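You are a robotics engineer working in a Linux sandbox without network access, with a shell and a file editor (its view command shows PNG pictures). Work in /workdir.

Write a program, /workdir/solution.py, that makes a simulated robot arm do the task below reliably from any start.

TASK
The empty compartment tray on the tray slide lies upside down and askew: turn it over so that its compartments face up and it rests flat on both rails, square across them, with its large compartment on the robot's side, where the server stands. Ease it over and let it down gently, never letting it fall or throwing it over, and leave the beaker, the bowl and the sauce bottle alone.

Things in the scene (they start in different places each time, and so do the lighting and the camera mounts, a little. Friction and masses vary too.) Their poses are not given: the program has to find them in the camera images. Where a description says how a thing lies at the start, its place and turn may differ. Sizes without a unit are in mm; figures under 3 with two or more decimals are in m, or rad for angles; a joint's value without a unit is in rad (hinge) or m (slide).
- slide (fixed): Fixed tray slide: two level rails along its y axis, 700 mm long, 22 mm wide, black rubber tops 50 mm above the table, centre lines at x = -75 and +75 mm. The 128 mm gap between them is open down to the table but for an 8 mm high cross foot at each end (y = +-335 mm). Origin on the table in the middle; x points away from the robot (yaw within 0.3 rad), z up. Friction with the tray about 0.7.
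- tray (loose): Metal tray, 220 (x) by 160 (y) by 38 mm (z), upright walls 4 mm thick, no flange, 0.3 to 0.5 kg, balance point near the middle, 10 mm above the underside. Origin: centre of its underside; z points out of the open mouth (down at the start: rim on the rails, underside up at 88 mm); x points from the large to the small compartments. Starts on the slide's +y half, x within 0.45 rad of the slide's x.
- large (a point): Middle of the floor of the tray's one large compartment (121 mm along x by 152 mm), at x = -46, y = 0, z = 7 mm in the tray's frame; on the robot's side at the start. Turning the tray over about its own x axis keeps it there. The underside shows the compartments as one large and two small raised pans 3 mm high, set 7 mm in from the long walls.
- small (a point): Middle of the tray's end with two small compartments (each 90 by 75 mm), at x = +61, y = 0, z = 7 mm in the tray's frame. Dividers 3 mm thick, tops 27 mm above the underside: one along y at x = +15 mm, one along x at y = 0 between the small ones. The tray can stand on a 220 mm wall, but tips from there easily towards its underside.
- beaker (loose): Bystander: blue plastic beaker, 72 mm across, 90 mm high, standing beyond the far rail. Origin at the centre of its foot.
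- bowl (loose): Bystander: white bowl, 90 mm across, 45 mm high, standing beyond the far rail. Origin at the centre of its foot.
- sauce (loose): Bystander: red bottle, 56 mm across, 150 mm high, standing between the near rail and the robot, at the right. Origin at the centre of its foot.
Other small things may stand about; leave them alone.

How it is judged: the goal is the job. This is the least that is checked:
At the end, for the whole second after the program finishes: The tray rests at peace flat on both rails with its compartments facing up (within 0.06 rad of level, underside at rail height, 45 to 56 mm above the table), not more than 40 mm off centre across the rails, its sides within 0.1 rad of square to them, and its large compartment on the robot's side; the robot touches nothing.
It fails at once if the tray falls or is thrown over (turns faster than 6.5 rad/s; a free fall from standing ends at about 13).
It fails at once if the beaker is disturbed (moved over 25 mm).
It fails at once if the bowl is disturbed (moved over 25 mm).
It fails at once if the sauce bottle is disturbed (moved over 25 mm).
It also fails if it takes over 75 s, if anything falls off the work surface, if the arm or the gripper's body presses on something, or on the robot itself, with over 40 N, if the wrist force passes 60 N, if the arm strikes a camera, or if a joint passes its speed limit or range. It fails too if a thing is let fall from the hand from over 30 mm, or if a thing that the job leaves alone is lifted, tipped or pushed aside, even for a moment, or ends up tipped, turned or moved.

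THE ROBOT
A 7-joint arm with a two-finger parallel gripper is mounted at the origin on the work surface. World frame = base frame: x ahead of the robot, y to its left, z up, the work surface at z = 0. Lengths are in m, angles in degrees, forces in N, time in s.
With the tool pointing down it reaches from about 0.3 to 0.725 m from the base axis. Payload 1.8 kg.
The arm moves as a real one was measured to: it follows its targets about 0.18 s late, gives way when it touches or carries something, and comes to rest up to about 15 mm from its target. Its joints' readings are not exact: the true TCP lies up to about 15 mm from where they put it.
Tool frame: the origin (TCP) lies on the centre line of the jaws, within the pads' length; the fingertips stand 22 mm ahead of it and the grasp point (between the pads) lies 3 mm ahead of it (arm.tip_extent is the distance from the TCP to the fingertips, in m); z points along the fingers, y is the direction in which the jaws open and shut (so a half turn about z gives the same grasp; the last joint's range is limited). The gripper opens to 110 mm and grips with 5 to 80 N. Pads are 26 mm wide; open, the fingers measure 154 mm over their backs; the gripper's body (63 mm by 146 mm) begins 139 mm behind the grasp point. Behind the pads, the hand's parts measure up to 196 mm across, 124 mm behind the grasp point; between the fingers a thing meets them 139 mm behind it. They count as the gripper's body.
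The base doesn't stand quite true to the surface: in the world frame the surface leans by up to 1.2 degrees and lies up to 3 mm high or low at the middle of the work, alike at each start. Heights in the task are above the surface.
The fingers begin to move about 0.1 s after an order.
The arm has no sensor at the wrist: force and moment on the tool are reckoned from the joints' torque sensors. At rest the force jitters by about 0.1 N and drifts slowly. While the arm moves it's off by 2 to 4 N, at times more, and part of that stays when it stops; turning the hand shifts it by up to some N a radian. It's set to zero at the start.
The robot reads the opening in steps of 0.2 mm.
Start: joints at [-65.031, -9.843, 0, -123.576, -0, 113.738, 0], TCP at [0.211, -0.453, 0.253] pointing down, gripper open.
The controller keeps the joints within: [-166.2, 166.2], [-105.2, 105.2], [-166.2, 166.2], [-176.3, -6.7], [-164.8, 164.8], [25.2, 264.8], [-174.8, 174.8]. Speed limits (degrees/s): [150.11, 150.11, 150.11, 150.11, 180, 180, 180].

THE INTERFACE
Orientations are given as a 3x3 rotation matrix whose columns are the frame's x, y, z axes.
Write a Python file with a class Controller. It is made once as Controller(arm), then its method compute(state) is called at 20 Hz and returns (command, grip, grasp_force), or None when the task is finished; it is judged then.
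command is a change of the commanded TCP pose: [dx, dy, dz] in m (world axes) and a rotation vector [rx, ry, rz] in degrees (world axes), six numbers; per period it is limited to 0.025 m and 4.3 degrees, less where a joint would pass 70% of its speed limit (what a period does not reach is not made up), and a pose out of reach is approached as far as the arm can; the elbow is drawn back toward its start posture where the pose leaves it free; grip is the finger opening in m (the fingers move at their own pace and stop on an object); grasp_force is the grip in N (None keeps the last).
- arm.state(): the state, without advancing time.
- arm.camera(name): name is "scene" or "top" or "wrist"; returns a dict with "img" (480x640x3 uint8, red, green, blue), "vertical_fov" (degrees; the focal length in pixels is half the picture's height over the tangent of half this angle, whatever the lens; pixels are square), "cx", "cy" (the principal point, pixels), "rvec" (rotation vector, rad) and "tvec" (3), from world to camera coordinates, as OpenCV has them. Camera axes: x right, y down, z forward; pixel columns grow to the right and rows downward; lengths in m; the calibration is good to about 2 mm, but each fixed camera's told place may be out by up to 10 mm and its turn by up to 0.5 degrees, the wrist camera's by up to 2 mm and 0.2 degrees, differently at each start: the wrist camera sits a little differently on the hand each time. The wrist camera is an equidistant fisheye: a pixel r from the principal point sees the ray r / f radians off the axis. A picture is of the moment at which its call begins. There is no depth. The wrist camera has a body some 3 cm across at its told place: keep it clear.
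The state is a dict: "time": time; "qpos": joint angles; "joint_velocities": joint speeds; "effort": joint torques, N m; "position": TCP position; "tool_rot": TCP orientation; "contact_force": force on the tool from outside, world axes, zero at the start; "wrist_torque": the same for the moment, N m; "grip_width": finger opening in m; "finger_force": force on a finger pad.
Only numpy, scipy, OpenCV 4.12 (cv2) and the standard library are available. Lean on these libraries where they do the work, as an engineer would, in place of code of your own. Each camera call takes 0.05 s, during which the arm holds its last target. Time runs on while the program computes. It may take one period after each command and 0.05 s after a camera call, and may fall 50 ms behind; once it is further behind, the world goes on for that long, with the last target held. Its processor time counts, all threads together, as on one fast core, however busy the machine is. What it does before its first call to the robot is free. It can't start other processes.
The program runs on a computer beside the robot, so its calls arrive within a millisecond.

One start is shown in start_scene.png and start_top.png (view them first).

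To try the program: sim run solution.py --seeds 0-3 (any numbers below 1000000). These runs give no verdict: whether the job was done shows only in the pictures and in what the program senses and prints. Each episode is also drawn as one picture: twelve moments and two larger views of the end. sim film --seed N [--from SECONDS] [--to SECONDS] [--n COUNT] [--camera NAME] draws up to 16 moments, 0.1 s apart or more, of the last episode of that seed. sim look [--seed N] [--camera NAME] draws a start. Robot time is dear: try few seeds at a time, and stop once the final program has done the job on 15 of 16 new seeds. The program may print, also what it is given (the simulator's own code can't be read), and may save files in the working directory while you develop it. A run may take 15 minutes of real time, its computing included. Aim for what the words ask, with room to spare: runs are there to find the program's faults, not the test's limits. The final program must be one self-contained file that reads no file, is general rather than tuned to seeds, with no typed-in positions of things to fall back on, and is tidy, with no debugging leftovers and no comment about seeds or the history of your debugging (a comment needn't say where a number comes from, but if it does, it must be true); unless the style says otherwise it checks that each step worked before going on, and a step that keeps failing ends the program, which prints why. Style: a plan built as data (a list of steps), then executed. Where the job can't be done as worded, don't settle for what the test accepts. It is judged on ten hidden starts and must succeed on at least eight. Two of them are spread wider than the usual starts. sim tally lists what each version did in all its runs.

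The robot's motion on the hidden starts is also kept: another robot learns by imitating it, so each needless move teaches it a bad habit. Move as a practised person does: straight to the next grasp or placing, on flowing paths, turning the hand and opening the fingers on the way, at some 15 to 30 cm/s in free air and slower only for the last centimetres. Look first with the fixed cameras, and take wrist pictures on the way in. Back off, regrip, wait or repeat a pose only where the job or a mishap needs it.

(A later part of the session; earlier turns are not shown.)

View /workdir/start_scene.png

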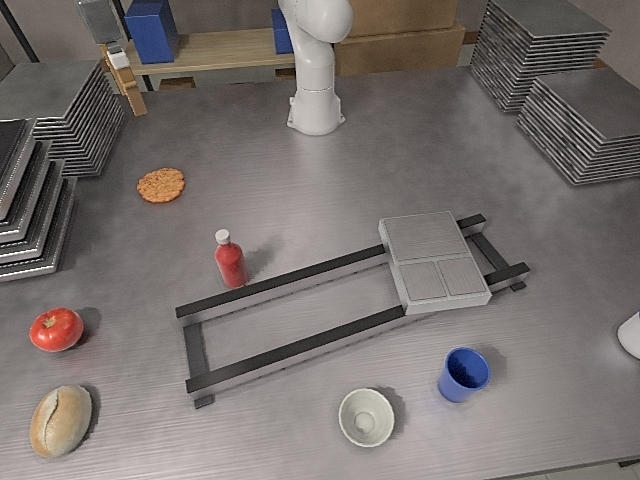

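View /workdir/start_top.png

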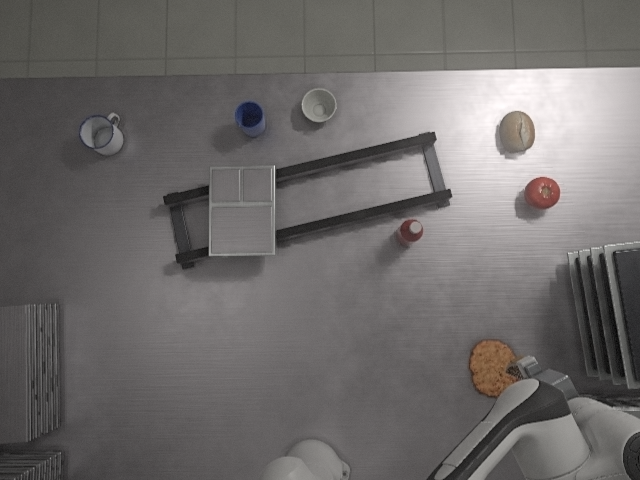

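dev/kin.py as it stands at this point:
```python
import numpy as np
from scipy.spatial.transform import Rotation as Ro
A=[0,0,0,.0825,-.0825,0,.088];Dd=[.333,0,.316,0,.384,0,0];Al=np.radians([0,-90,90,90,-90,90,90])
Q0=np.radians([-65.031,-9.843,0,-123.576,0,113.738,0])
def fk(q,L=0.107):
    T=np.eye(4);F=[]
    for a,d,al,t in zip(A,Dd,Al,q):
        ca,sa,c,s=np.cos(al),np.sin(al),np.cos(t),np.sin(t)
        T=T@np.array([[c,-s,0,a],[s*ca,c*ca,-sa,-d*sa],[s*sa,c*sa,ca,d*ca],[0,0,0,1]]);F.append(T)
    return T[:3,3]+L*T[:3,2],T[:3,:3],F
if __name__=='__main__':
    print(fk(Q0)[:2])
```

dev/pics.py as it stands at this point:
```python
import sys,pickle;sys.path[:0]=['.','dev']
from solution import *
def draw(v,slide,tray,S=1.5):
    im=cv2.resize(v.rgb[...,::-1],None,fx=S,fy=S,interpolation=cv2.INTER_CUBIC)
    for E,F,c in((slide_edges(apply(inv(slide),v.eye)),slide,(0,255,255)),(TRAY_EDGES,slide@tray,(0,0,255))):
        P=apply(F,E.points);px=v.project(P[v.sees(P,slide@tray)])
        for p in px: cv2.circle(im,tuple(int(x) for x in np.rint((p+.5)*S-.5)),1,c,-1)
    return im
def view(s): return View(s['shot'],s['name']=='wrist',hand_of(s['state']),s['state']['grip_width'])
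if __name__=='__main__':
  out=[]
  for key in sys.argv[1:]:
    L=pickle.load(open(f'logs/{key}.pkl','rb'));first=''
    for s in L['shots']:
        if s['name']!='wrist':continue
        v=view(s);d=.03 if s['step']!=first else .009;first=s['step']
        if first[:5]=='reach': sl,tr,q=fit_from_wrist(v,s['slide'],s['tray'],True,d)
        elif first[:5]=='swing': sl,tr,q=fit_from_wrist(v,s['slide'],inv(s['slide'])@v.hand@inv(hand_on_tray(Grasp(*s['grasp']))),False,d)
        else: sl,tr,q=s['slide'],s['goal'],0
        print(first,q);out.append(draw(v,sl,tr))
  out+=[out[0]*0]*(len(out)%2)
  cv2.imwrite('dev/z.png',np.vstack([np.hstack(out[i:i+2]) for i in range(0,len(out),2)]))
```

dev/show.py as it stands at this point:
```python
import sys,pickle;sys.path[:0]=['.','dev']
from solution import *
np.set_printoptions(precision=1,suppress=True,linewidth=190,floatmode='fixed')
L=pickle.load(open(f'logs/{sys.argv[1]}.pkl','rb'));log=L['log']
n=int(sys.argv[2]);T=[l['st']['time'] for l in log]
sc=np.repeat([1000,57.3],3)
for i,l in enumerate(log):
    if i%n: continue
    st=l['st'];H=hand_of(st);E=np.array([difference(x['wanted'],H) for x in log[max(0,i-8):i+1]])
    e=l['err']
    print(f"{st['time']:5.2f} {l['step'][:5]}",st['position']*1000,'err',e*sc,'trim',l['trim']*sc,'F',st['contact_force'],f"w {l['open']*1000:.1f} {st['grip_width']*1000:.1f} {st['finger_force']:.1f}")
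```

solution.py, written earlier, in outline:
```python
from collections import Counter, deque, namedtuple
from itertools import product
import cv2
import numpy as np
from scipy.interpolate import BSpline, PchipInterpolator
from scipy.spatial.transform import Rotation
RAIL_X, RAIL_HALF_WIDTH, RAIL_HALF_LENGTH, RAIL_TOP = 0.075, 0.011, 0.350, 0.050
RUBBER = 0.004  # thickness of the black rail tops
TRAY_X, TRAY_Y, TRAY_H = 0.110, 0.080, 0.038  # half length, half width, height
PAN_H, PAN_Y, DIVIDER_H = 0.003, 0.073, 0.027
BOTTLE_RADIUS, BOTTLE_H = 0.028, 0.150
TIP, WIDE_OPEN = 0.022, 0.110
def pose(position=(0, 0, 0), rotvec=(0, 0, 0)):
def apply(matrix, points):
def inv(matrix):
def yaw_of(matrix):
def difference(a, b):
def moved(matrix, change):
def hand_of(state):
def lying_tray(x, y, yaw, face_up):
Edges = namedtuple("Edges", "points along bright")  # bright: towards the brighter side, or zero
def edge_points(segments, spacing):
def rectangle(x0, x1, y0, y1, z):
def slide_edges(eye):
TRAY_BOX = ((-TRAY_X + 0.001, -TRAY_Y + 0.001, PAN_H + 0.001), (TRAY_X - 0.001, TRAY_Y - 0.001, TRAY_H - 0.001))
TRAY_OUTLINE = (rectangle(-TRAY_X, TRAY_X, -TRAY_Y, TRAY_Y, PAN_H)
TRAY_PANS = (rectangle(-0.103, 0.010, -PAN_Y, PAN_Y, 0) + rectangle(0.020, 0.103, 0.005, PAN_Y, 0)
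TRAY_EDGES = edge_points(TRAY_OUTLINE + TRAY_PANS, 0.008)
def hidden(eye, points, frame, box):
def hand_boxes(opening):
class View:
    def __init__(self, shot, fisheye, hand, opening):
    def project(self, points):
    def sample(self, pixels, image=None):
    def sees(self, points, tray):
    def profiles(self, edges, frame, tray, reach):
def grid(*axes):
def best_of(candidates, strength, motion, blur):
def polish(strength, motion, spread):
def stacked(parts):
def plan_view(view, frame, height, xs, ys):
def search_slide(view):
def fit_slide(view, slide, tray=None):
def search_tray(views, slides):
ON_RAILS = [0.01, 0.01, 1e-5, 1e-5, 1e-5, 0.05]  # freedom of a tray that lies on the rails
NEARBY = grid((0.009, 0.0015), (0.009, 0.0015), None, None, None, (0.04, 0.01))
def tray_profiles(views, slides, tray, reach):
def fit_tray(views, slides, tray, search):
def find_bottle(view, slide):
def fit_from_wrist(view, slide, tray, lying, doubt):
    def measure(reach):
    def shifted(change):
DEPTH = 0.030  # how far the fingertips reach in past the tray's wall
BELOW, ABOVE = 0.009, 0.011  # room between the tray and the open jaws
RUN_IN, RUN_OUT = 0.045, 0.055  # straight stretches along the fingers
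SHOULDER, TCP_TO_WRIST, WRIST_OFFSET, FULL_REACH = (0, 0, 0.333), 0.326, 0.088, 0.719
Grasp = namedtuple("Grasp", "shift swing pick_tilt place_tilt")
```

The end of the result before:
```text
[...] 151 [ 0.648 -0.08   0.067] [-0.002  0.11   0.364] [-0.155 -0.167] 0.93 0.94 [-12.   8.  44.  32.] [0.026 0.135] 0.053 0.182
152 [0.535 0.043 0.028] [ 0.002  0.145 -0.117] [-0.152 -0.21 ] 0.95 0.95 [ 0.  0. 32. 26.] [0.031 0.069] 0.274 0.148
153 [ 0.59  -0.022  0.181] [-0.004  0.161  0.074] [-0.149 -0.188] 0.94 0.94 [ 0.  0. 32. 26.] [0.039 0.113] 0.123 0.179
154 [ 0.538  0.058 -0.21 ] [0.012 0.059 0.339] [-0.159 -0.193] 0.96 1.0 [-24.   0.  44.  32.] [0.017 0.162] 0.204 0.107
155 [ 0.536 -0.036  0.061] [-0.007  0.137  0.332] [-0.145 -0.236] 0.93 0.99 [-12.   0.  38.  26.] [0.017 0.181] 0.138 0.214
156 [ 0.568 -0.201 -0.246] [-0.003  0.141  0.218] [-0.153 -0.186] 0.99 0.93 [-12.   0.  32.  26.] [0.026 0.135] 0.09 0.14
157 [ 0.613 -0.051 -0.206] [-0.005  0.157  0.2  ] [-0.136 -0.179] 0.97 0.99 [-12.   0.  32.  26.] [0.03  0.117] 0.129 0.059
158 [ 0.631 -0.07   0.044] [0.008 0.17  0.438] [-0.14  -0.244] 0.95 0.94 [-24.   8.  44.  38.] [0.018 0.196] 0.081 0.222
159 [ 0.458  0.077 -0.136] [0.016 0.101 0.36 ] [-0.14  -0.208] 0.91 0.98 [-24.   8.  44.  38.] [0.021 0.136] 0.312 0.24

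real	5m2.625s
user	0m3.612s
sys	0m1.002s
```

```bash
cd /workdir; cat > dev/t7.py <<'E'
import sys,time;sys.path[:0]=['.','dev']
from solution import *
from kin import fk,Q0
np.set_printoptions(precision=3,suppress=True,linewidth=160)
p,R,_=fk(Q0,.326);H0=pose(p);H0[:3,:3]=R
for (sx,sy,syaw),ty,yaw,b in product([(.5,0,0),(.6,.05,-.28)],(.045,.07),(-.45,-.33,-.2),[(-.13,-.17),(-.155,-.175),(-.13,-.2)]):
    sl=pose((sx,sy,0),(0,0,syaw));tr=lying_tray(0,ty,yaw,False);goal=lying_tray(0,max(b[1]+.158,-.04),0,True);g=choose_grasp(sl,tr,goal,b);h,o=entry(g,tr)
    P=approach_path(inv(sl)@H0,h,o,b);A=[P(s) for s in np.linspace(0,1,80)];cl=np.min([clearances(a,o,b) for a in A],0);h2,o2=cradle(g,goal,0,True,(BELOW,ABOVE))
    print(sx,ty,yaw,b,np.r_[g[0]*1000,np.degrees(g[1:])].round(),cl,round(max(a[2,3] for a in A),2),round(clearances(h2,o2,b)[0],3),round(spare_reach(sl@h2),3),round(o,3))
E
python3 dev/t7.py; sim run dev/logged.py --seeds 107; sim run dev/logged.py --seeds 119;  sim run dev/logged.py --seeds 100; python3 dev/an.py $(ls -t logs|head -3|sed s/.pkl//)
```

```text
0.5 0.045 -0.45 (-0.13, -0.17) [ 12. -16.  38.  38.] [0.019 0.033] 0.29 0.014 0.116 0.094
0.5 0.045 -0.45 (-0.155, -0.175) [12. -8. 44. 32.] [0.015 0.035] 0.28 0.023 0.146 0.104
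0.5 0.045 -0.45 (-0.13, -0.2) [ 12. -16.  38.  38.] [0.019 0.03 ] 0.29 0.014 0.129 0.094
0.5 0.045 -0.33 (-0.13, -0.17) [12. -8. 32. 32.] [0.019 0.032] 0.29 0.023 0.143 0.085
0.5 0.045 -0.33 (-0.155, -0.175) [12.  0. 44. 26.] [0.018 0.032] 0.28 0.024 0.173 0.102
0.5 0.045 -0.33 (-0.13, -0.2) [12. -8. 38. 32.] [0.024 0.029] 0.29 0.023 0.158 0.093
0.5 0.045 -0.2 (-0.13, -0.17) [12.  0. 32. 26.] [0.025 0.033] 0.29 0.024 0.17 0.084
0.5 0.045 -0.2 (-0.155, -0.175) [12.  0. 32. 26.] [0.025 0.051] 0.27 0.024 0.173 0.084
0.5 0.045 -0.2 (-0.13, -0.2) [12.  0. 38. 26.] [0.03  0.031] 0.29 0.024 0.186 0.092
0.5 0.07 -0.45 (-0.13, -0.17) [ 12. -16.  38.  38.] [0.019 0.031] 0.29 0.014 0.116 0.094
0.5 0.07 -0.45 (-0.155, -0.175) [12. -8. 44. 32.] [0.015 0.039] 0.28 0.023 0.146 0.104
0.5 0.07 -0.45 (-0.13, -0.2) [24.  0. 44. 32.] [0.015 0.02 ] 0.28 0.026 0.193 0.102
0.5 0.07 -0.33 (-0.13, -0.17) [12. -8. 38. 32.] [0.024 0.03 ] 0.29 0.023 0.143 0.093
0.5 0.07 -0.33 (-0.155, -0.175) [12.  0. 44. 26.] [0.018 0.036] 0.28 0.024 0.173 0.102
0.5 0.07 -0.33 (-0.13, -0.2) [12.  0. 44. 26.] [0.018 0.027] 0.28 0.024 0.186 0.102
0.5 0.07 -0.2 (-0.13, -0.17) [12.  0. 38. 26.] [0.03  0.032] 0.29 0.024 0.17 0.092
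0.5 0.07 -0.2 (-0.155, -0.175) [12.  0. 32. 26.] [0.025 0.047] 0.27 0.024 0.173 0.084
0.5 0.07 -0.2 (-0.13, -0.2) [ 0.  0. 44. 26.] [0.024 0.037] 0.28 0.035 0.196 0.102
0.6 0.045 -0.45 (-0.13, -0.17) [36.  8. 44. 38.] [ 0.014 -0.009] 0.3 0.014 0.046 0.104
0.6 0.045 -0.45 (-0.155, -0.175) [36.  0. 44. 38.] [0.022 0.029] 0.28 0.014 0.007 0.102
0.6 0.045 -0.45 (-0.13, -0.2) [24.  8. 44. 32.] [0.008 0.004] 0.3 0.026 0.054 0.104
0.6 0.045 -0.33 (-0.13, -0.17) [24.  0. 44. 38.] [0.028 0.02 ] 0.32 0.026 0.013 0.102
0.6 0.045 -0.33 (-0.155, -0.175) [36.  8. 44. 38.] [0.025 0.026] 0.28 0.014 0.05 0.104
0.6 0.045 -0.33 (-0.13, -0.2) [24.  0. 44. 38.] [0.028 0.024] 0.28 0.026 0.032 0.102
0.6 0.045 -0.2 (-0.13, -0.17) [36.  8. 38. 38.] [0.03  0.031] 0.28 0.014 0.046 0.093
0.6 0.045 -0.2 (-0.155, -0.175) [12.  8. 44. 38.] [0.023 0.031] 0.28 0.038 0.066 0.104
0.6 0.045 -0.2 (-0.13, -0.2) [ 0.  0. 44. 38.] [0.024 0.028] 0.28 0.05 0.049 0.102
0.6 0.07 -0.45 (-0.13, -0.17) [24.  8. 44. 38.] [0.008 0.   ] 0.3 0.026 0.054 0.104
0.6 0.07 -0.45 (-0.155, -0.175) [24.  8. 44. 38.] [0.008 0.017] 0.32 0.026 0.058 0.104
0.6 0.07 -0.45 (-0.13, -0.2) [24.  8. 44. 32.] [0.008 0.021] 0.3 0.026 0.054 0.104
0.6 0.07 -0.33 (-0.13, -0.17) [24.  8. 44. 38.] [0.018 0.008] 0.32 0.026 0.054 0.104
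0.6 0.07 -0.33 (-0.155, -0.175) [24.  8. 44. 38.] [0.018 0.025] 0.28 0.026 0.058 0.104
0.6 0.07 -0.33 (-0.13, -0.2) [24.  8. 44. 32.] [0.018 0.02 ] 0.28 0.026 0.054 0.104
0.6 0.07 -0.2 (-0.13, -0.17) [24.  8. 44. 38.] [0.032 0.021] 0.28 0.026 0.054 0.104
0.6 0.07 -0.2 (-0.155, -0.175) [12.  8. 44. 38.] [0.023 0.034] 0.28 0.038 0.066 0.104
0.6 0.07 -0.2 (-0.13, -0.2) [ 0.  0. 44. 38.] [0.024 0.037] 0.28 0.05 0.049 0.102
seed 107: ran (13.04 s, 0.09 s of it while the program computed)
  peaks (forces smoothed over 0.04 s; joint_speed as a share of its limit): {'wrist_N': 5.21, 'joint_speed': 0.5}
  printed:
    0.00 find the  w=0.1106 F=[0. 0. 0.]
    0.24 reach rou w=0.1106 F=[ 0.1 -0.  -0. ]
      2.64 sight [-0.     -0.0014 -0.0029 -0.0048  0.0004 -0.0152] True 0.093
      2.94 sight [-0.      0.0001  0.0035 -0.0062  0.01    0.0023] True 0.087
      3.59 sight [ 0.0002  0.0007  0.0027 -0.      0.0059  0.0037] True 0.05
    4.64 tip the t w=0.1053 F=[ 2.   3.9 -0.3]
    6.29 swing the w=0.0342 F=[2.7 1.  3.4]
      7.74 sight [ 0.006  -0.0001  0.0067  0.0001  0.0006  0.0101] True 0.028
      8.24 sight [0.0031 0.0008 0.0029 0.0113 0.0064 0.0093] True 0.032
    9.09 let the t w=0.0338 F=[ 2.   7.1 -0.3]
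    10.64 withdraw  w=0.0731 F=[ 2.4  4.8 -0.4]
    11.54 see that  w=0.0750 F=[2.9 6.2 2.3]
    Done: the tray lies face up on the rails, 1 mm off centre and 0.023 rad off square.
    log -0.0667 [-0.012  0.28   0.768  0.663] slide [ 0.6638 -0.0617  0.0016  0.0039  0.0284  0.1402] 
      start [-0.0003  0.0591] 0.436 FINAL [-0.0008 -0.0205] -0.023 0.94 bottle [-0.1429 -0.1751]
seed 107 drawn, picture: /workdir/pics/film_16_107.png
1 run
seed 119: ran (12.9 s, 0.15 s of it while the program computed)
  peaks (forces smoothed over 0.04 s; joint_speed as a share of its limit): {'wrist_N': 4.27, 'joint_speed': 0.36}
  printed:
    0.00 find the  w=0.1106 F=[0. 0. 0.]
    0.30 reach rou w=0.1106 F=[ 0.1 -0.1  0.1]
      2.25 sight [ 0.0019 -0.0124 -0.004   0.0049  0.009  -0.0119] True 0.09
      2.60 sight [-0.0005  0.0015 -0.0014 -0.0036  0.0054  0.0027] True 0.063
      2.95 sight [0.0004 0.0012 0.0009 0.0035 0.0042 0.0058] True 0.043
    3.90 tip the t w=0.1019 F=[-0.8 -0.2  3.6]
    5.55 swing the w=0.0355 F=[-0.2  1.3  2.7]
      7.05 sight [ 0.0085 -0.0017  0.003  -0.016   0.0084 -0.0112] True 0.025
      7.60 sight [ 0.0024 -0.0002 -0.0024 -0.0018  0.0031  0.0026] True 0.022
    9.00 let the t w=0.0340 F=[-1.3 -0.9 -4.7]
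    10.40 withdraw  w=0.0643 F=[-2.1  1.3 -3.7]
    11.25 see that  w=0.0662 F=[-1.   2.4 -3.4]
    Could not see that the tray lies square: it lies 1 mm off centre and 0.121 rad off square.
    11.40 see that  w=0.0662 F=[-2.2  2.  -3.7]
    Could not see that the tray lies square: it lies 1 mm off centre and 0.120 rad off square.
    Giving up: it lies 1 mm off centre and 0.120 rad off square.
    log -0.0132 [0.024 0.    0.768 0.559] slide [ 0.619  -0.0971 -0.0051 -0.0117  0.0358 -0.2257] 
      start [0.0079 0.0527] -0.432 FINAL [ 0.001  -0.0223] 0.12 0.94 bottle [-0.1423 -0.2267]
seed 119 drawn, picture: /workdir/pics/film_17_119.png
1 run
seed 100: ran (13.58 s, 0.33 s of it while the program computed)
  peaks (forces smoothed over 0.04 s; joint_speed as a share of its limit): {'wrist_N': 4.24, 'joint_speed': 0.4}
  printed:
    0.00 find the  w=0.1106 F=[0. 0. 0.]
    0.36 reach rou w=0.1106 F=[-0.1 -0.   0.1]
      2.91 sight [ 0.0038 -0.0035 -0.0027  0.0186  0.0042 -0.0004] True 0.055
      3.26 sight [-0.0001  0.0018 -0.0009 -0.0137  0.0048 -0.    ] True 0.051
      3.66 sight [-0.0006  0.0007 -0.0009 -0.0078  0.0037 -0.0051] True 0.046
    4.61 tip the t w=0.1036 F=[ 1.5  2.7 -0.4]
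    6.26 swing the w=0.0350 F=[3.5 4.3 1.3]
      7.71 sight [ 0.0073 -0.0007  0.0069 -0.0021  0.0033 -0.0044] True 0.029
      8.21 sight [ 0.0031 -0.0001 -0.0027  0.0041 -0.0001  0.0046] True 0.042
    9.56 let the t w=0.0346 F=[ 2.2  2.5 -1.6]
    11.11 withdraw  w=0.0714 F=[2.1 3.3 1.2]
    12.01 see that  w=0.0737 F=[1.  3.  2.1]
    Done: the tray lies face up on the rails, 5 mm off centre and 0.006 rad off square.
    log -0.0614 [-0.024  0.14   0.768  0.663] slide [ 0.5772  0.1236  0.0008 -0.0038  0.023  -0.289 ] 
      start [0.0138 0.1214] 0.369 FINAL [ 0.0049 -0.0098] 0.006 0.96 bottle [-0.1425 -0.2166]
seed 100 drawn, picture: /workdir/pics/film_18_100.png
1 run
-0.0614 [-24.0   8.0  44.0  38.0]
  end: tray vs aimed [ 1.8 -3.8  3.7  0.7 -1.8  0.1] slide moved [-2.1  6.7  4.1  0.6 -1.9  0.9] 0.92
  in hand [-2.0  0.0  1.0]
   reach 4.20s maxerr [8.0 4.4 5.2 0.4 0.6 0.6] end [-1.8 -0.3  0.6 -0.2 -0.1 -0.0] ff max 0.0 reach 0.226
   tip t 1.60s maxerr [6.6 3.1 6.8 0.8 1.4 0.2] end [ 1.9  0.7  0.9 -0.0 -0.3  0.0] ff max 51.1 reach 0.23
   swing 3.25s maxerr [12.2  6.5  7.3  1.5  1.2  1.1] end [-5.1  5.3 -1.3  1.3  1.0  0.7] ff max 60.0 reach 0.091
   let t 1.50s maxerr [5.4 4.5 5.2 1.3 1.2 0.8] end [-1.4  2.4 -1.9  0.3 -0.3 -0.0] ff max 60.0 reach 0.077
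   withd 0.85s maxerr [2.4 2.4 5.2 0.5 1.3 0.6] end [0.9 0.0 0.7 0.0 0.9 0.3] ff max 0.0 reach 0.049
-0.0132 [24.0  0.0 44.0 32.0]
  end: tray vs aimed [ 4.6 -8.6 10.6  0.2 -1.3  5.2] slide moved [ 4.9 13.9 10.9  0.3 -1.3 -0.2] 0.5972222222222222
  in hand [-8.0  5.0  0.0]
   reach 3.55s maxerr [5.4 6.0 4.8 0.4 0.7 0.6] end [ 0.2  0.3  0.0  0.0 -0.0 -0.0] ff max 0.0 reach 0.239
   tip t 1.60s maxerr [10.6  2.6  7.7  0.5  1.5  0.2] end [ 3.7 -1.4  1.4 -0.1 -0.2 -0.1] ff max 50.0 reach 0.237
   swing 3.40s maxerr [13.3  6.5  6.6  1.4  1.0  0.6] end [-2.2  5.8 -3.3  1.4  0.3  0.4] ff max 59.9 reach 0.061
   let t 1.35s maxerr [3.7 5.1 3.8 1.4 1.2 0.7] end [ 1.0  3.0 -3.8  0.3 -0.5 -0.1] ff max 59.9 reach 0.054
   withd 0.80s maxerr [3.7 2.6 4.2 0.3 1.4 0.5] end [ 0.5 -1.0 -0.4  0.3  1.0  0.2] ff max 0.0 reach 0.033
-0.0667 [-12.0  16.0  44.0  38.0]
  end: tray vs aimed [-1.1 -9.7 -0.4  0.1 -1.2 -2.2] slide moved [ 0.7 11.5 -0.3  0.1 -1.2  0.4] 0.9473684210526315
  in hand [-6.0 -7.0  1.5]
   reach 4.35s maxerr [20.1 30.0 34.7  2.5  4.8  3.0] end [ 3.9  0.1  1.6 -0.3 -0.3  0.1] ff max 0.0 reach 0.002
   tip t 1.60s maxerr [5.1 2.1 6.2 0.5 1.1 0.6] end [-1.1 -2.0 -3.4 -0.2 -0.2 -0.1] ff max 51.7 reach 0.038
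   swing 2.75s maxerr [8.2 7.7 6.6 1.6 1.6 1.2] end [-0.2 -2.5 -2.6 -1.4  0.5  0.0] ff max 61.6 reach 0.053
   let t 1.50s maxerr [2.6 2.4 2.9 1.2 0.5 0.4] end [-0.1  1.2 -1.6  0.2 -0.0  0.1] ff max 60.5 reach 0.24
   withd 0.85s maxerr [12.0  4.4  5.7  0.5  1.7  1.0] end [-9.8 -3.4 -1.9 -0.1  1.6  0.3] ff max 0.0 reach 0.237
```

```bash
cd /workdir; sim film --seed 119 --from 3.6 --to 9.6 --n 16 --camera top; sim film --seed 119 --from 3.6 --to 6.6 --n 16 --camera wrist; python3 dev/pics.py -0.0132; python3 dev/show.py -0.0132 2 | sed -n '30,105p'; ls -t pics | head -3
```

View /workdir/dev/z.png

```text
picture: /workdir/pics/part_1_119.png
picture: /workdir/pics/part_2_119.png
reach round the tray's edge 0.8005115089514067
reach round the tray's edge 0.8724137931034482
reach round the tray's edge 0.8596491228070176
swing the tray over 0.9407407407407408
swing the tray over 0.9175257731958762
see that the tray lies square 0
 3.30 reach [ 606.3 -117.9  100.1] err [-1.2 -0.7 -3.4 -0.0  0.3 -0.3] trim [11.6 -4.0  2.6  0.1 -2.0 -0.3] F [-1.3  1.2  3.0] w 101.8 101.9 0.0
 3.40 reach [ 608.9 -114.0   93.8] err [-0.6 -0.0 -2.8 -0.0  0.2 -0.2] trim [11.6 -3.9  1.8  0.1 -2.0 -0.3] F [-1.3  0.0  2.4] w 101.8 101.9 0.0
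 3.50 reach [ 611.6 -110.0   88.0] err [-0.1  0.3 -1.9  0.0  0.2 -0.1] trim [11.7 -3.7  1.3  0.1 -1.9 -0.3] F [-1.2 -0.1  3.4] w 101.8 101.9 0.0
 3.60 reach [ 614.5 -105.9   82.4] err [ 0.1  0.5 -1.1  0.0  0.1 -0.0] trim [11.7 -3.6  1.1  0.1 -1.9 -0.3] F [-1.3  0.1  3.6] w 101.8 101.9 0.0
 3.70 reach [ 617.4 -101.8   77.2] err [ 0.1  0.5 -0.5  0.0  0.1 -0.0] trim [11.7 -3.5  1.0  0.2 -1.9 -0.3] F [ 0.0 -0.1  4.0] w 101.8 101.9 0.0
 3.80 reach [620.1 -98.1  72.6] err [ 0.2  0.3 -0.1  0.0  0.0 -0.0] trim [11.8 -3.4  1.0  0.2 -1.9 -0.4] F [-1.3  0.0  2.5] w 101.8 101.9 0.0
 3.90 tip t [621.9 -95.5  69.3] err [ 0.3  0.4  0.1 -0.0 -0.0 -0.1] trim [11.9 -3.2  1.0  0.1 -1.9 -0.4] F [-0.8 -0.2  3.6] w 101.0 101.9 0.0
 4.00 tip t [623.0 -94.6  67.7] err [ 0.2  0.7  0.1 -0.0 -0.0 -0.1] trim [11.9 -2.8  1.0  0.1 -1.9 -0.4] F [-1.0  0.1  2.6] w 95.8 101.9 0.0
 4.10 tip t [623.6 -94.6  67.6] err [-0.1  1.3 -0.2 -0.0 -0.0 -0.0] trim [11.8 -2.1  0.8  0.1 -1.9 -0.4] F [-1.1  0.0  3.1] w 88.7 100.0 0.0
 4.20 tip t [624.7 -94.7  68.4] err [-0.9  1.5  0.0  0.0  0.1 -0.0] trim [11.1 -1.6  0.9  0.2 -1.8 -0.4] F [-1.0 -0.2  2.9] w 79.8 94.3 0.0
 4.30 tip t [626.5 -95.0  70.1] err [-2.8  1.7  1.9  0.1  0.3 -0.1] trim [ 9.5 -0.9  2.4  0.2 -1.6 -0.5] F [-1.8 -0.5  2.6] w 71.9 86.4 0.0
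 4.40 tip t [628.4 -96.1  73.6] err [-4.9  2.3  5.2  0.3  0.6 -0.1] trim [ 7.1  0.2  5.4  0.4 -1.3 -0.5] F [-1.4 -1.9  0.4] w 65.1 78.1 0.9
 4.50 tip t [630.7 -97.1  80.8] err [-7.3  2.6  7.7  0.5  1.1 -0.1] trim [ 3.8  1.2  8.8  0.7 -0.8 -0.5] F [-2.8 -0.7  0.3] w 59.1 70.3 1.5
 4.60 tip t [633.6 -96.6  93.5] err [-9.9  2.0  6.1  0.4  1.5  0.1] trim [-0.6  1.6  9.8  0.7 -0.2 -0.4] F [-0.9 -1.4  0.7] w 53.9 63.7 0.7
 4.70 tip t [635.3 -94.5 109.4] err [-10.6   0.8   1.6   0.1   1.5   0.2] trim [-4.4  1.5  8.6  0.6  0.4 -0.3] F [-0.7  0.5  2.3] w 49.2 58.0 0.6
 4.80 tip t [635.5 -92.0 125.1] err [-8.9  0.3 -3.1 -0.1  1.3  0.1] trim [-6.7  1.6  6.3  0.5  0.7 -0.3] F [-1.0 -0.3  1.1] w 45.0 52.9 0.5
 4.90 tip t [635.5 -89.4 138.1] err [-6.2  0.9 -5.7 -0.2  1.0  0.0] trim [-8.1  2.4  4.1  0.5  1.0 -0.3] F [-1.0 -0.5  2.2] w 41.5 48.2 0.5
 5.00 tip t [636.3 -85.7 147.5] err [-3.5  1.2 -5.5 -0.2  0.7  0.1] trim [-8.9  2.9  2.8  0.5  1.2 -0.3] F [-1.8 -0.2  2.6] w 39.1 44.2 0.5
 5.10 tip t [637.4 -80.2 153.7] err [-0.8  0.3 -3.0 -0.1  0.3  0.0] trim [-8.7  2.6  2.8  0.4  1.3 -0.3] F [-0.6 -0.2  1.8] w 38.1 41.0 3.1
 5.20 tip t [638.2 -74.8 157.5] err [ 1.7 -0.9 -0.0 -0.1  0.0 -0.1] trim [-7.5  1.8  3.6  0.4  1.2 -0.4] F [-1.9 -0.8  2.1] w 38.0 39.3 7.7
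 5.30 tip t [639.0 -71.5 160.0] err [ 3.4 -1.2  1.6 -0.1 -0.1 -0.2] trim [-6.0  1.5  4.2  0.4  1.2 -0.4] F [-2.6  0.7  3.0] w 34.0 38.4 8.8
 5.40 tip t [639.3 -70.2 161.0] err [ 4.1 -1.2  2.2 -0.1 -0.2 -0.1] trim [-4.6  1.2  4.9  0.3  1.1 -0.4] F [0.9 0.2 2.2] w 30.0 37.0 23.9
 5.50 tip t [639.9 -69.8 161.9] err [ 3.7 -1.4  1.4 -0.1 -0.2 -0.1] trim [-3.5  0.6  5.0  0.3  1.0 -0.5] F [0.0 1.3 2.6] w 26.0 35.9 50.0
 5.60 swing [640.4 -69.5 162.5] err [ 3.0 -1.8  0.4 -0.1 -0.2 -0.1] trim [-2.7 -0.3  4.7  0.3  1.0 -0.5] F [-0.8  1.4  2.3] w 0.0 35.5 58.6
 5.70 swing [640.5 -69.5 162.6] err [ 2.7 -2.1 -0.1 -0.1 -0.2 -0.1] trim [-1.6 -1.1  4.7  0.2  0.9 -0.5] F [-0.7  1.7  2.3] w 0.0 35.5 58.6
 5.80 swing [640.7 -69.6 162.8] err [ 2.4 -2.2 -0.2 -0.2 -0.2 -0.0] trim [-0.8 -1.9  4.7  0.1  0.8 -0.5] F [-0.9  2.0  1.2] w 0.0 35.5 58.6
 5.90 swing [641.2 -70.0 163.4] err [ 1.9 -2.0  0.3 -0.2 -0.3 -0.1] trim [-0.2 -2.6  5.1  0.1  0.7 -0.6] F [-0.2  2.9  2.1] w 0.0 35.5 58.7
 6.00 swing [642.0 -70.8 165.9] err [ 1.1 -1.6  1.0 -0.0 -0.4 -0.3] trim [-0.1 -3.0  5.7  0.2  0.5 -0.8] F [-1.1  1.8  0.9] w 0.0 35.5 58.7
 6.10 swing [642.5 -72.1 170.9] err [ 0.5 -1.0  1.7  0.3 -0.7 -0.6] trim [ 0.0 -3.3  6.5  0.3  0.2 -1.1] F [ 0.6  2.1 -0.2] w 0.0 35.3 58.5
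 6.20 swing [644.2 -74.3 179.2] err [-1.3  0.2  1.7  0.6 -0.6 -0.5] trim [-1.1 -2.8  7.0  0.6  0.0 -1.2] F [ 0.3  0.7 -1.2] w 0.0 35.0 59.0
 6.30 swing [645.7 -76.4 189.8] err [-2.9  1.1  1.1  0.9 -0.1 -0.4] trim [-2.5 -2.1  7.1  1.0  0.2 -1.3] F [ 2.4  1.0 -1.7] w 0.0 34.8 59.2
 6.40 swing [646.1 -75.8 202.2] err [-3.3 -0.7 -0.8  0.5  0.4 -0.3] trim [-3.6 -3.5  6.1  1.0  0.5 -1.4] F [ 1.6  1.6 -0.6] w 0.0 34.6 59.2
 6.50 swing [645.8 -74.2 214.1] err [-3.1 -3.5 -3.2 -0.1  0.8 -0.2] trim [-4.5 -5.8  4.3  0.8  0.9 -1.5] F [ 3.1  1.0 -0.1] w 0.0 34.4 59.2
 6.60 swing [640.7 -74.6 223.5] err [ 2.0 -4.3 -4.2 -0.2  0.6 -0.4] trim [-1.9 -7.2  2.6  0.7  1.0 -1.7] F [ 0.3  1.8 -0.9] w 0.0 34.2 59.8
 6.70 swing [631.9 -77.0 228.9] err [10.8 -2.9 -2.8 -0.1 -0.3 -0.6] trim [ 5.4 -7.3  2.6  0.8  0.4 -2.1] F [-0.7  2.7 -0.9] w 0.0 34.2 59.8
 6.80 swing [629.4 -80.5 232.8] err [13.3 -0.4 -1.4 -0.2 -0.7 -0.4] trim [ 9.6 -6.7  2.4  0.7  0.2 -2.0] F [-1.3  2.2 -1.8] w 0.0 34.2 59.8
 6.90 swing [633.2 -83.1 235.3] err [ 9.5  1.2 -0.1 -0.3 -0.5 -0.0] trim [10.5 -6.0  2.5  0.5  0.2 -1.9] F [-0.7  1.0 -2.2] w 0.0 34.2 59.8
 7.00 swing [638.4 -84.1 235.4] err [ 4.2  1.3  2.0 -0.4 -0.3  0.1] trim [10.5 -5.9  3.9  0.3  0.2 -1.9] F [-0.1  1.3 -2.0] w 0.0 34.2 59.8
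 7.15 swing [643.3 -83.8 232.4] err [-0.9 -0.5  5.4 -0.7 -0.3  0.3] trim [10.0 -6.7  7.0 -0.1 -0.0 -1.7] F [-0.6  2.8 -3.7] w 0.0 34.2 59.8
 7.25 swing [645.7 -82.1 229.9] err [-3.4 -3.0  6.6 -1.0 -0.2  0.5] trim [ 8.3 -8.7  9.6 -0.6 -0.1 -1.4] F [ 0.1  2.5 -3.9] w 0.0 34.2 59.7
 7.35 swing [646.0 -86.0 228.5] err [-3.3 -0.2  5.4 -0.4 -0.4  0.4] trim [ 7.6 -7.1 10.6 -0.4 -0.3 -1.4] F [-0.8  2.3 -3.9] w 0.0 34.2 59.7
 7.45 swing [646.3 -89.5 226.9] err [-2.3  1.8  3.0 -0.0 -0.5  0.3] trim [ 7.3 -5.7 10.8 -0.3 -0.5 -1.3] F [-1.5  2.1 -4.2] w 0.0 34.2 59.7
 7.55 swing [647.2 -89.9 222.8] err [-1.6  0.3  1.6 -0.3 -0.3  0.4] trim [ 6.7 -6.8 11.4 -0.7 -0.5 -1.1] F [-1.4  2.0 -3.6] w 0.0 34.2 59.7
 7.70 swing [648.2 -89.6 211.0] err [-0.8 -2.6  2.3 -0.9 -0.1  0.4] trim [ 6.3 -8.8 13.1 -1.2 -0.5 -0.9] F [-2.5  2.2 -4.0] w 0.0 34.2 59.7
 7.80 swing [648.4 -89.6 201.3] err [-0.5 -4.0  4.4 -1.3 -0.1  0.5] trim [  6.1 -10.5  15.5  -1.8  -0.6  -0.7] F [-1.7  3.1 -3.6] w 0.0 34.2 59.7
 7.90 swing [647.2 -94.7 192.5] err [ 0.7 -0.3  3.6 -0.7 -0.2  0.4] trim [ 6.9 -8.6 16.1 -1.7 -0.7 -0.6] F [-1.1  2.1 -3.4] w 0.0 34.2 59.7
 8.00 swing [646.1 -99.3 181.6] err [ 1.8  2.7  2.8 -0.4 -0.4  0.3] trim [ 7.8 -6.7 16.7 -1.8 -0.9 -0.5] F [-1.9  1.3 -4.5] w 0.0 34.2 59.7
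 8.10 swing [ 646.0 -100.6  168.1] err [ 1.9  2.5  3.4 -0.6 -0.3  0.2] trim [ 8.3 -6.7 18.5 -2.2 -1.0 -0.5] F [-1.4  2.7 -4.3] w 0.0 34.2 59.8
 8.20 swing [ 647.3 -100.4  158.2] err [ 0.7  1.0  1.0 -0.6 -0.1 -0.0] trim [ 7.9 -7.1 17.9 -2.4 -0.9 -0.5] F [-1.5  4.8 -1.7] w 0.0 34.0 59.9
 8.30 swing [647.3 -98.8 151.5] err [ 0.6 -1.6 -2.7 -0.5  0.1  0.0] trim [ 8.3 -8.5 15.4 -2.5 -0.9 -0.5] F [-2.1  3.8 -3.0] w 0.0 34.0 59.9
 8.40 swing [647.8 -98.0 146.2] err [-0.1 -3.1 -4.8 -0.4  0.3  0.1] trim [ 8.1 -9.8 13.6 -2.7 -0.7 -0.4] F [-2.4  4.9 -2.2] w 0.0 34.0 59.9
 8.50 swing [648.6 -98.9 143.1] err [-1.0 -2.5 -5.8 -0.2  0.4  0.1] trim [  7.4 -10.0  11.6  -2.7  -0.5  -0.4] F [-2.9  3.4 -2.5] w 0.0 34.0 59.9
 8.60 swing [ 649.6 -101.7  141.9] err [-2.0  0.1 -6.0  0.2  0.5  0.2] trim [ 6.4 -8.9  9.4 -2.5 -0.4 -0.3] F [-3.2  3.2 -3.1] w 0.0 34.0 59.9
 8.70 swing [ 649.5 -105.2  141.4] err [-1.9  3.7 -5.5  0.7  0.4  0.4] trim [ 5.9 -6.5  7.7 -2.1 -0.3 -0.1] F [-0.8  3.0 -5.4] w 0.0 34.2 59.8
 8.80 swing [ 649.5 -107.6  140.7] err [-1.9  6.1 -4.3  1.2  0.3  0.4] trim [ 5.3 -3.9  6.5 -1.6 -0.2  0.1] F [-1.6  2.3 -5.3] w 0.0 34.2 59.8
 8.90 swing [ 649.8 -107.8  140.4] err [-2.3  6.3 -3.5  1.4  0.3  0.4] trim [ 4.2 -2.1  5.3 -1.0 -0.0  0.2] F [-1.3  1.1 -5.3] w 0.0 34.2 59.9
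 9.00 let t [ 649.8 -106.6  140.2] err [-2.2  5.1 -3.1  1.4  0.4  0.4] trim [ 3.5 -0.8  4.0 -0.6  0.1  0.3] F [-1.3 -0.9 -4.7] w 38.0 34.0 59.9
 9.10 let t [ 650.0 -104.3  139.1] err [-2.4  2.9 -2.1  1.1  0.5  0.4] trim [ 2.5 -0.4  3.6 -0.3  0.4  0.5] F [-2.4  0.5 -4.6] w 38.2 35.9 8.0
 9.20 let t [ 650.2 -102.4  138.3] err [-2.6  1.0 -1.4  0.9  0.7  0.4] trim [ 1.5 -0.4  3.3 -0.0  0.7  0.6] F [-0.8  0.9 -4.2] w 38.7 37.8 0.7
 9.30 let t [ 650.4 -100.6  137.3] err [-2.8 -0.4 -1.1  0.6  0.8  0.4] trim [ 0.4 -0.7  2.8  0.1  1.0  0.7] F [-0.4  0.5 -3.7] w 39.6 38.4 0.7
 9.40 let t [650.5 -98.5 135.1] err [-2.6 -1.3 -1.1  0.2  0.7  0.3] trim [-0.4 -1.2  2.3  0.1  1.2  0.8] F [-1.2 -0.0 -4.0] w 40.6 38.9 0.7
 9.50 let t [650.2 -96.0 130.5] err [-1.9 -1.5 -0.9 -0.0  0.5  0.2] trim [-0.9 -1.7  2.0  0.1  1.3  0.9] F [-0.7  0.6 -3.4] w 41.6 39.9 0.6
 9.60 let t [649.6 -93.2 123.4] err [-0.9 -1.3 -0.2 -0.2  0.2 -0.1] trim [-0.9 -2.0  2.2  0.0  1.3  0.8] F [-1.2  1.2 -2.9] w 42.6 40.8 0.7
 9.70 let t [648.8 -90.3 115.0] err [ 0.4 -1.0  0.8 -0.3 -0.2 -0.4] trim [-0.5 -2.3  2.8 -0.1  1.1  0.5] F [-2.0  1.2 -4.6] w 43.7 42.0 0.7
 9.80 let t [647.5 -88.1 106.4] err [ 2.0 -0.5  1.5 -0.3 -0.6 -0.6] trim [ 0.7 -2.4  3.5 -0.2  0.8  0.3] F [-1.9  0.7 -5.4] w 44.9 42.9 0.8
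 9.90 let t [646.3 -86.6  98.3] err [ 3.4  0.3  1.6 -0.3 -1.0 -0.7] trim [ 2.3 -2.0  3.9 -0.3  0.3  0.0] F [-1.5  1.4 -5.3] w 48.8 44.0 0.8
10.00 let t [646.3 -85.9  91.3] err [ 3.6  1.1  0.6 -0.3 -1.2 -0.7] trim [ 3.4 -1.4  3.7 -0.4 -0.1 -0.2] F [-2.2  1.6 -3.5] w 53.1 46.1 0.7
10.10 let t [646.3 -85.9  84.6] err [ 3.4  2.0 -0.6 -0.3 -1.1 -0.5] trim [ 4.5 -0.4  3.1 -0.5 -0.4 -0.3] F [-1.9  1.6 -4.6] w 58.5 49.9 0.7
10.20 let t [646.3 -86.3  77.5] err [ 3.2  2.6 -1.3 -0.2 -0.9 -0.2] trim [ 5.7  0.6  2.6 -0.5 -0.7 -0.3] F [-2.3  1.0 -3.8] w 63.7 54.6 0.0
10.30 let t [647.5 -87.0  72.7] err [ 1.8  3.2 -3.0  0.2 -0.7 -0.1] trim [ 5.8  1.9  0.9 -0.3 -0.9 -0.4] F [-2.3  1.0 -3.0] w 66.2 59.3 0.0
10.40 withd [649.0 -86.2  69.3] err [ 0.2  2.6 -4.1  0.3 -0.4 -0.1] trim [ 5.4  2.5 -0.8 -0.2 -1.0 -0.4] F [-2.1  1.3 -3.7] w 66.2 64.3 0.0
10.50 withd [649.9 -84.4  67.1] err [-0.7  1.1 -4.0  0.3 -0.2 -0.1] trim [ 5.1  2.4 -2.0 -0.2 -1.0 -0.4] F [-2.4  0.9 -3.0] w 66.2 66.0 0.0
10.60 withd [650.4 -82.6  66.1] err [-1.1 -0.3 -3.2  0.2  0.0 -0.0] trim [ 4.8  1.9 -2.8 -0.1 -1.0 -0.4] F [-1.6  1.2 -2.8] w 66.2 66.2 0.0
10.70 withd [651.7 -79.8  66.3] err [-2.0 -1.2 -2.0  0.0  0.3 -0.0] trim [ 3.8  1.5 -3.2 -0.2 -0.8 -0.5] F [-2.0 -0.1 -5.1] w 66.2 66.2 0.0
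10.80 withd [654.8 -73.9  68.3] err [-3.6 -1.6 -0.2 -0.2  0.7 -0.1] trim [ 1.8  0.9 -2.8 -0.3 -0.4 -0.5] F [-1.3  0.5 -3.3] w 66.2 66.2 0.0
10.90 withd [656.5 -64.9  73.9] err [-3.1 -1.4  0.1 -0.2  1.1  0.1] trim [ 1.2  0.5 -2.9 -0.4  0.1 -0.4] F [-1.0  0.2 -4.4] w 66.2 66.2 0.0
part_2_119.png
part_1_119.png
film_18_100.png
```

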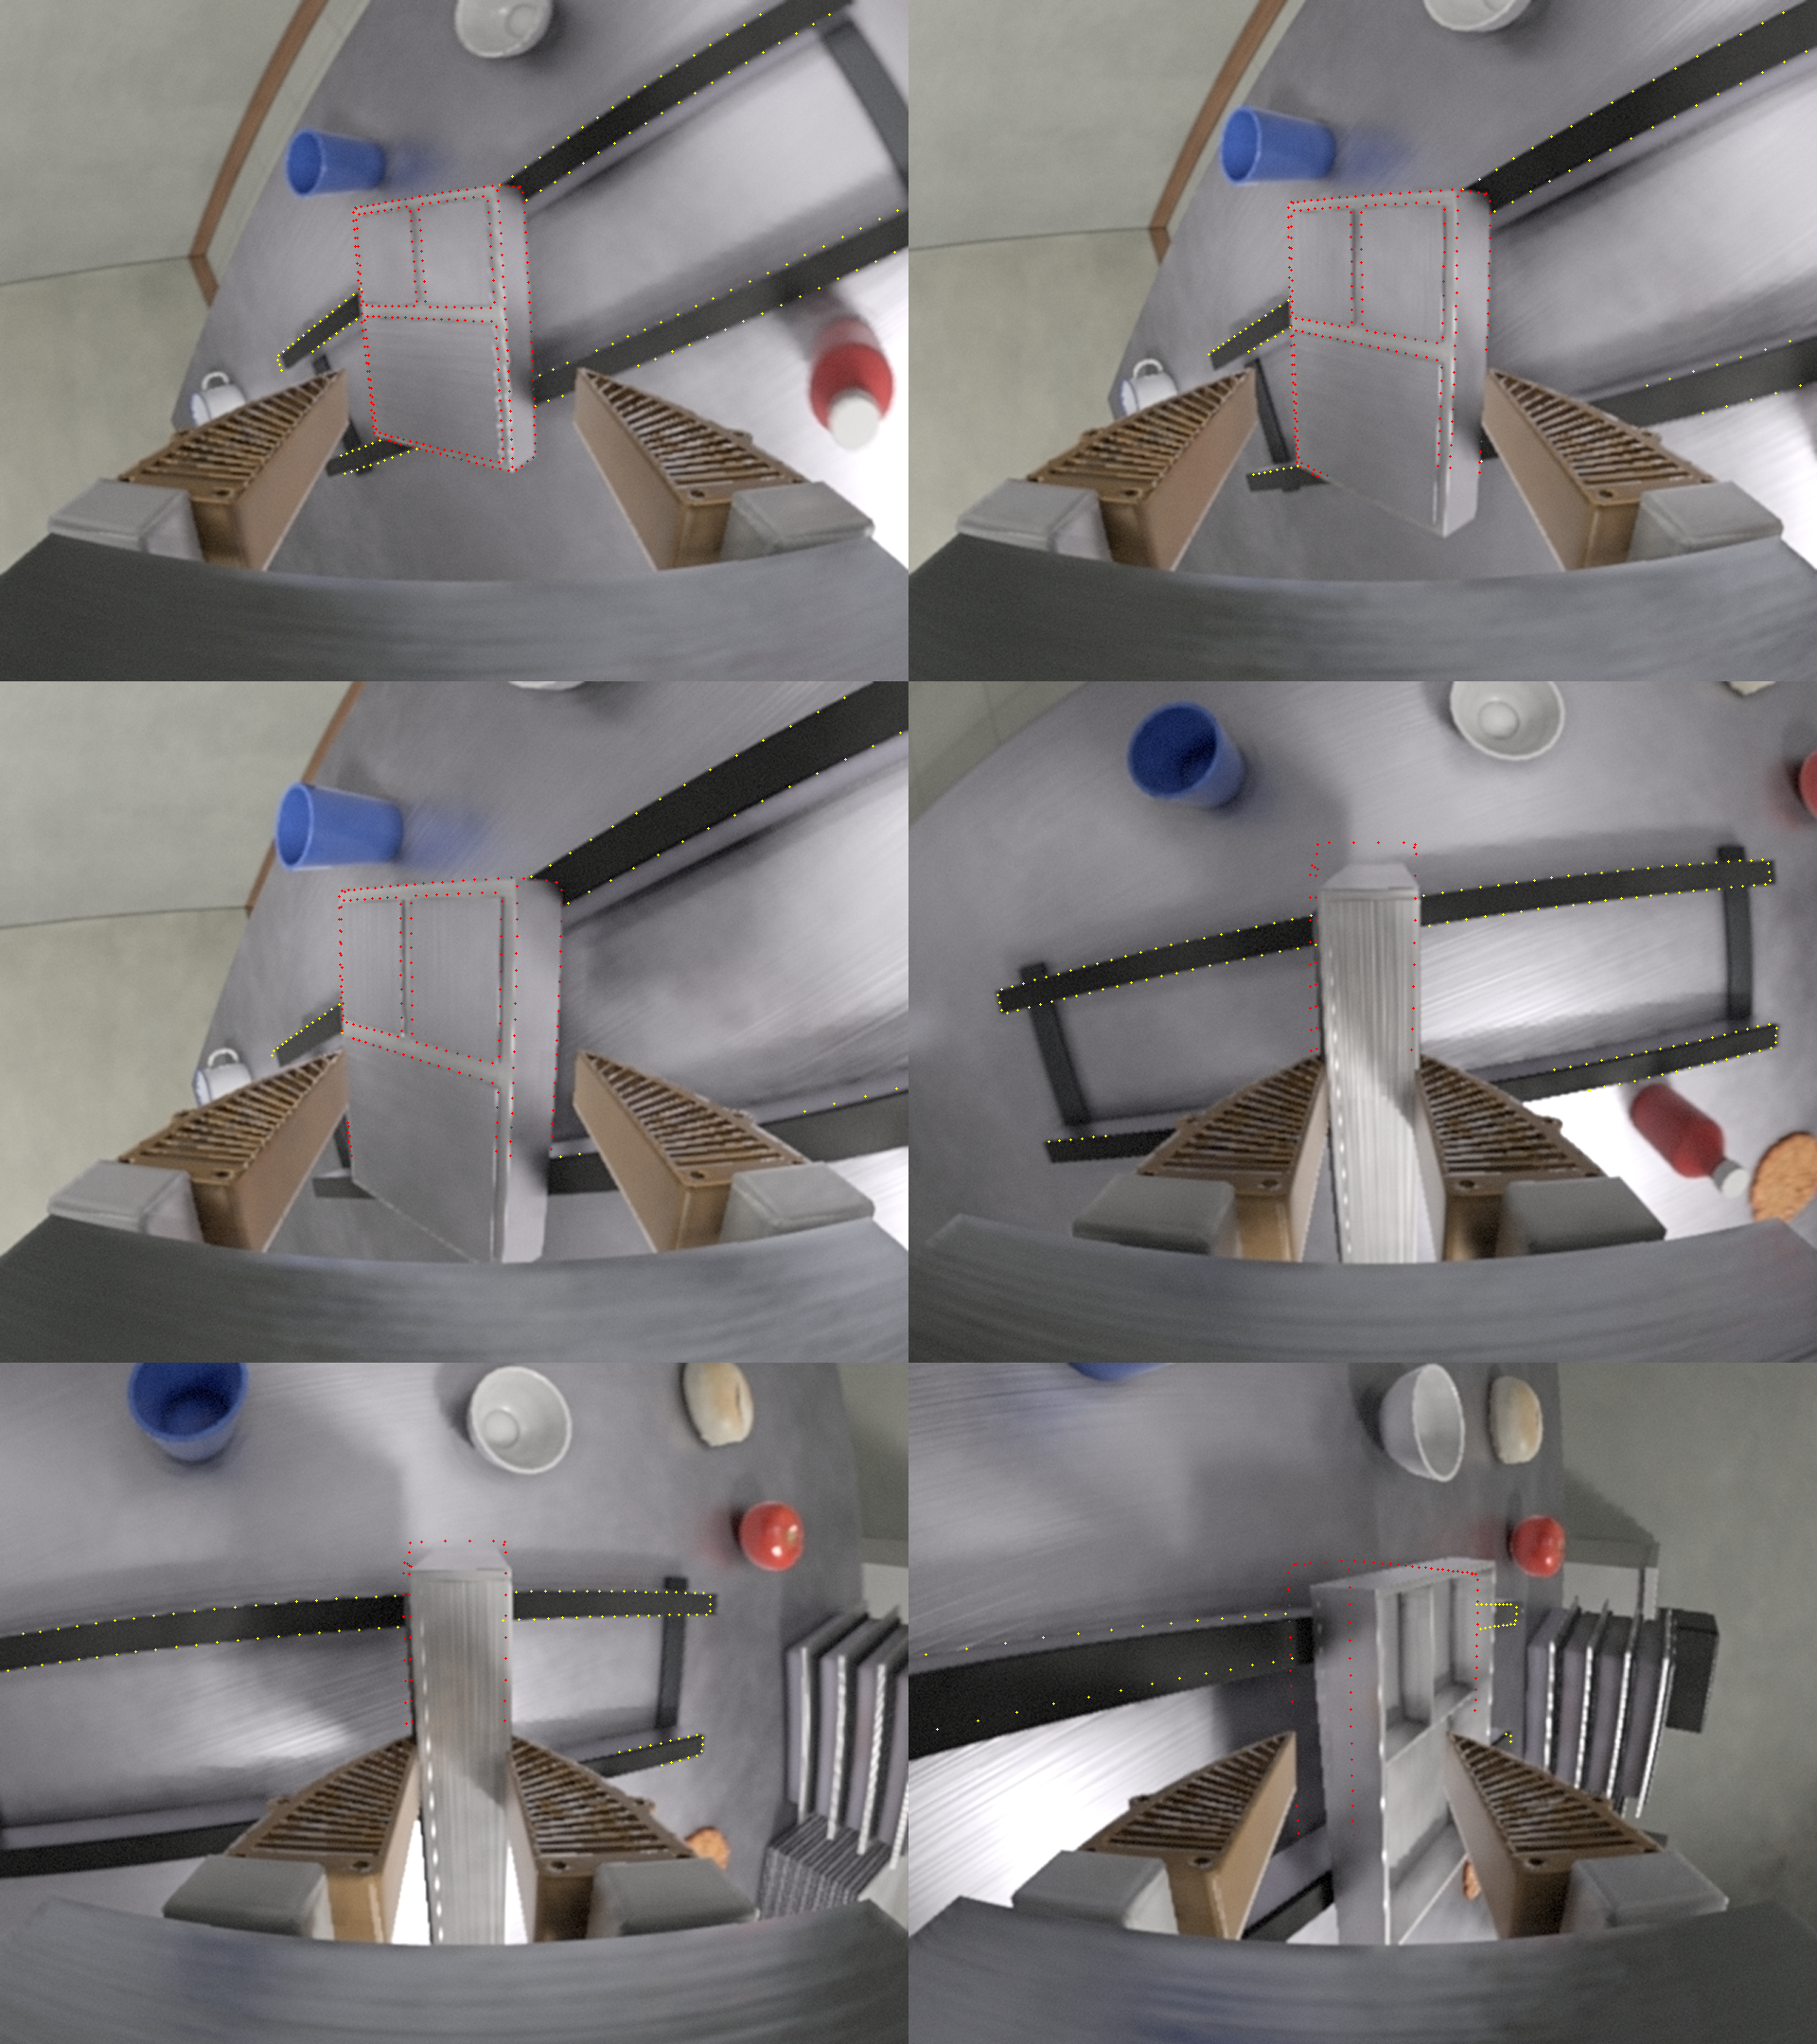

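View /workdir/pics/part_1_119.png

View /workdir/pics/part_2_119.png

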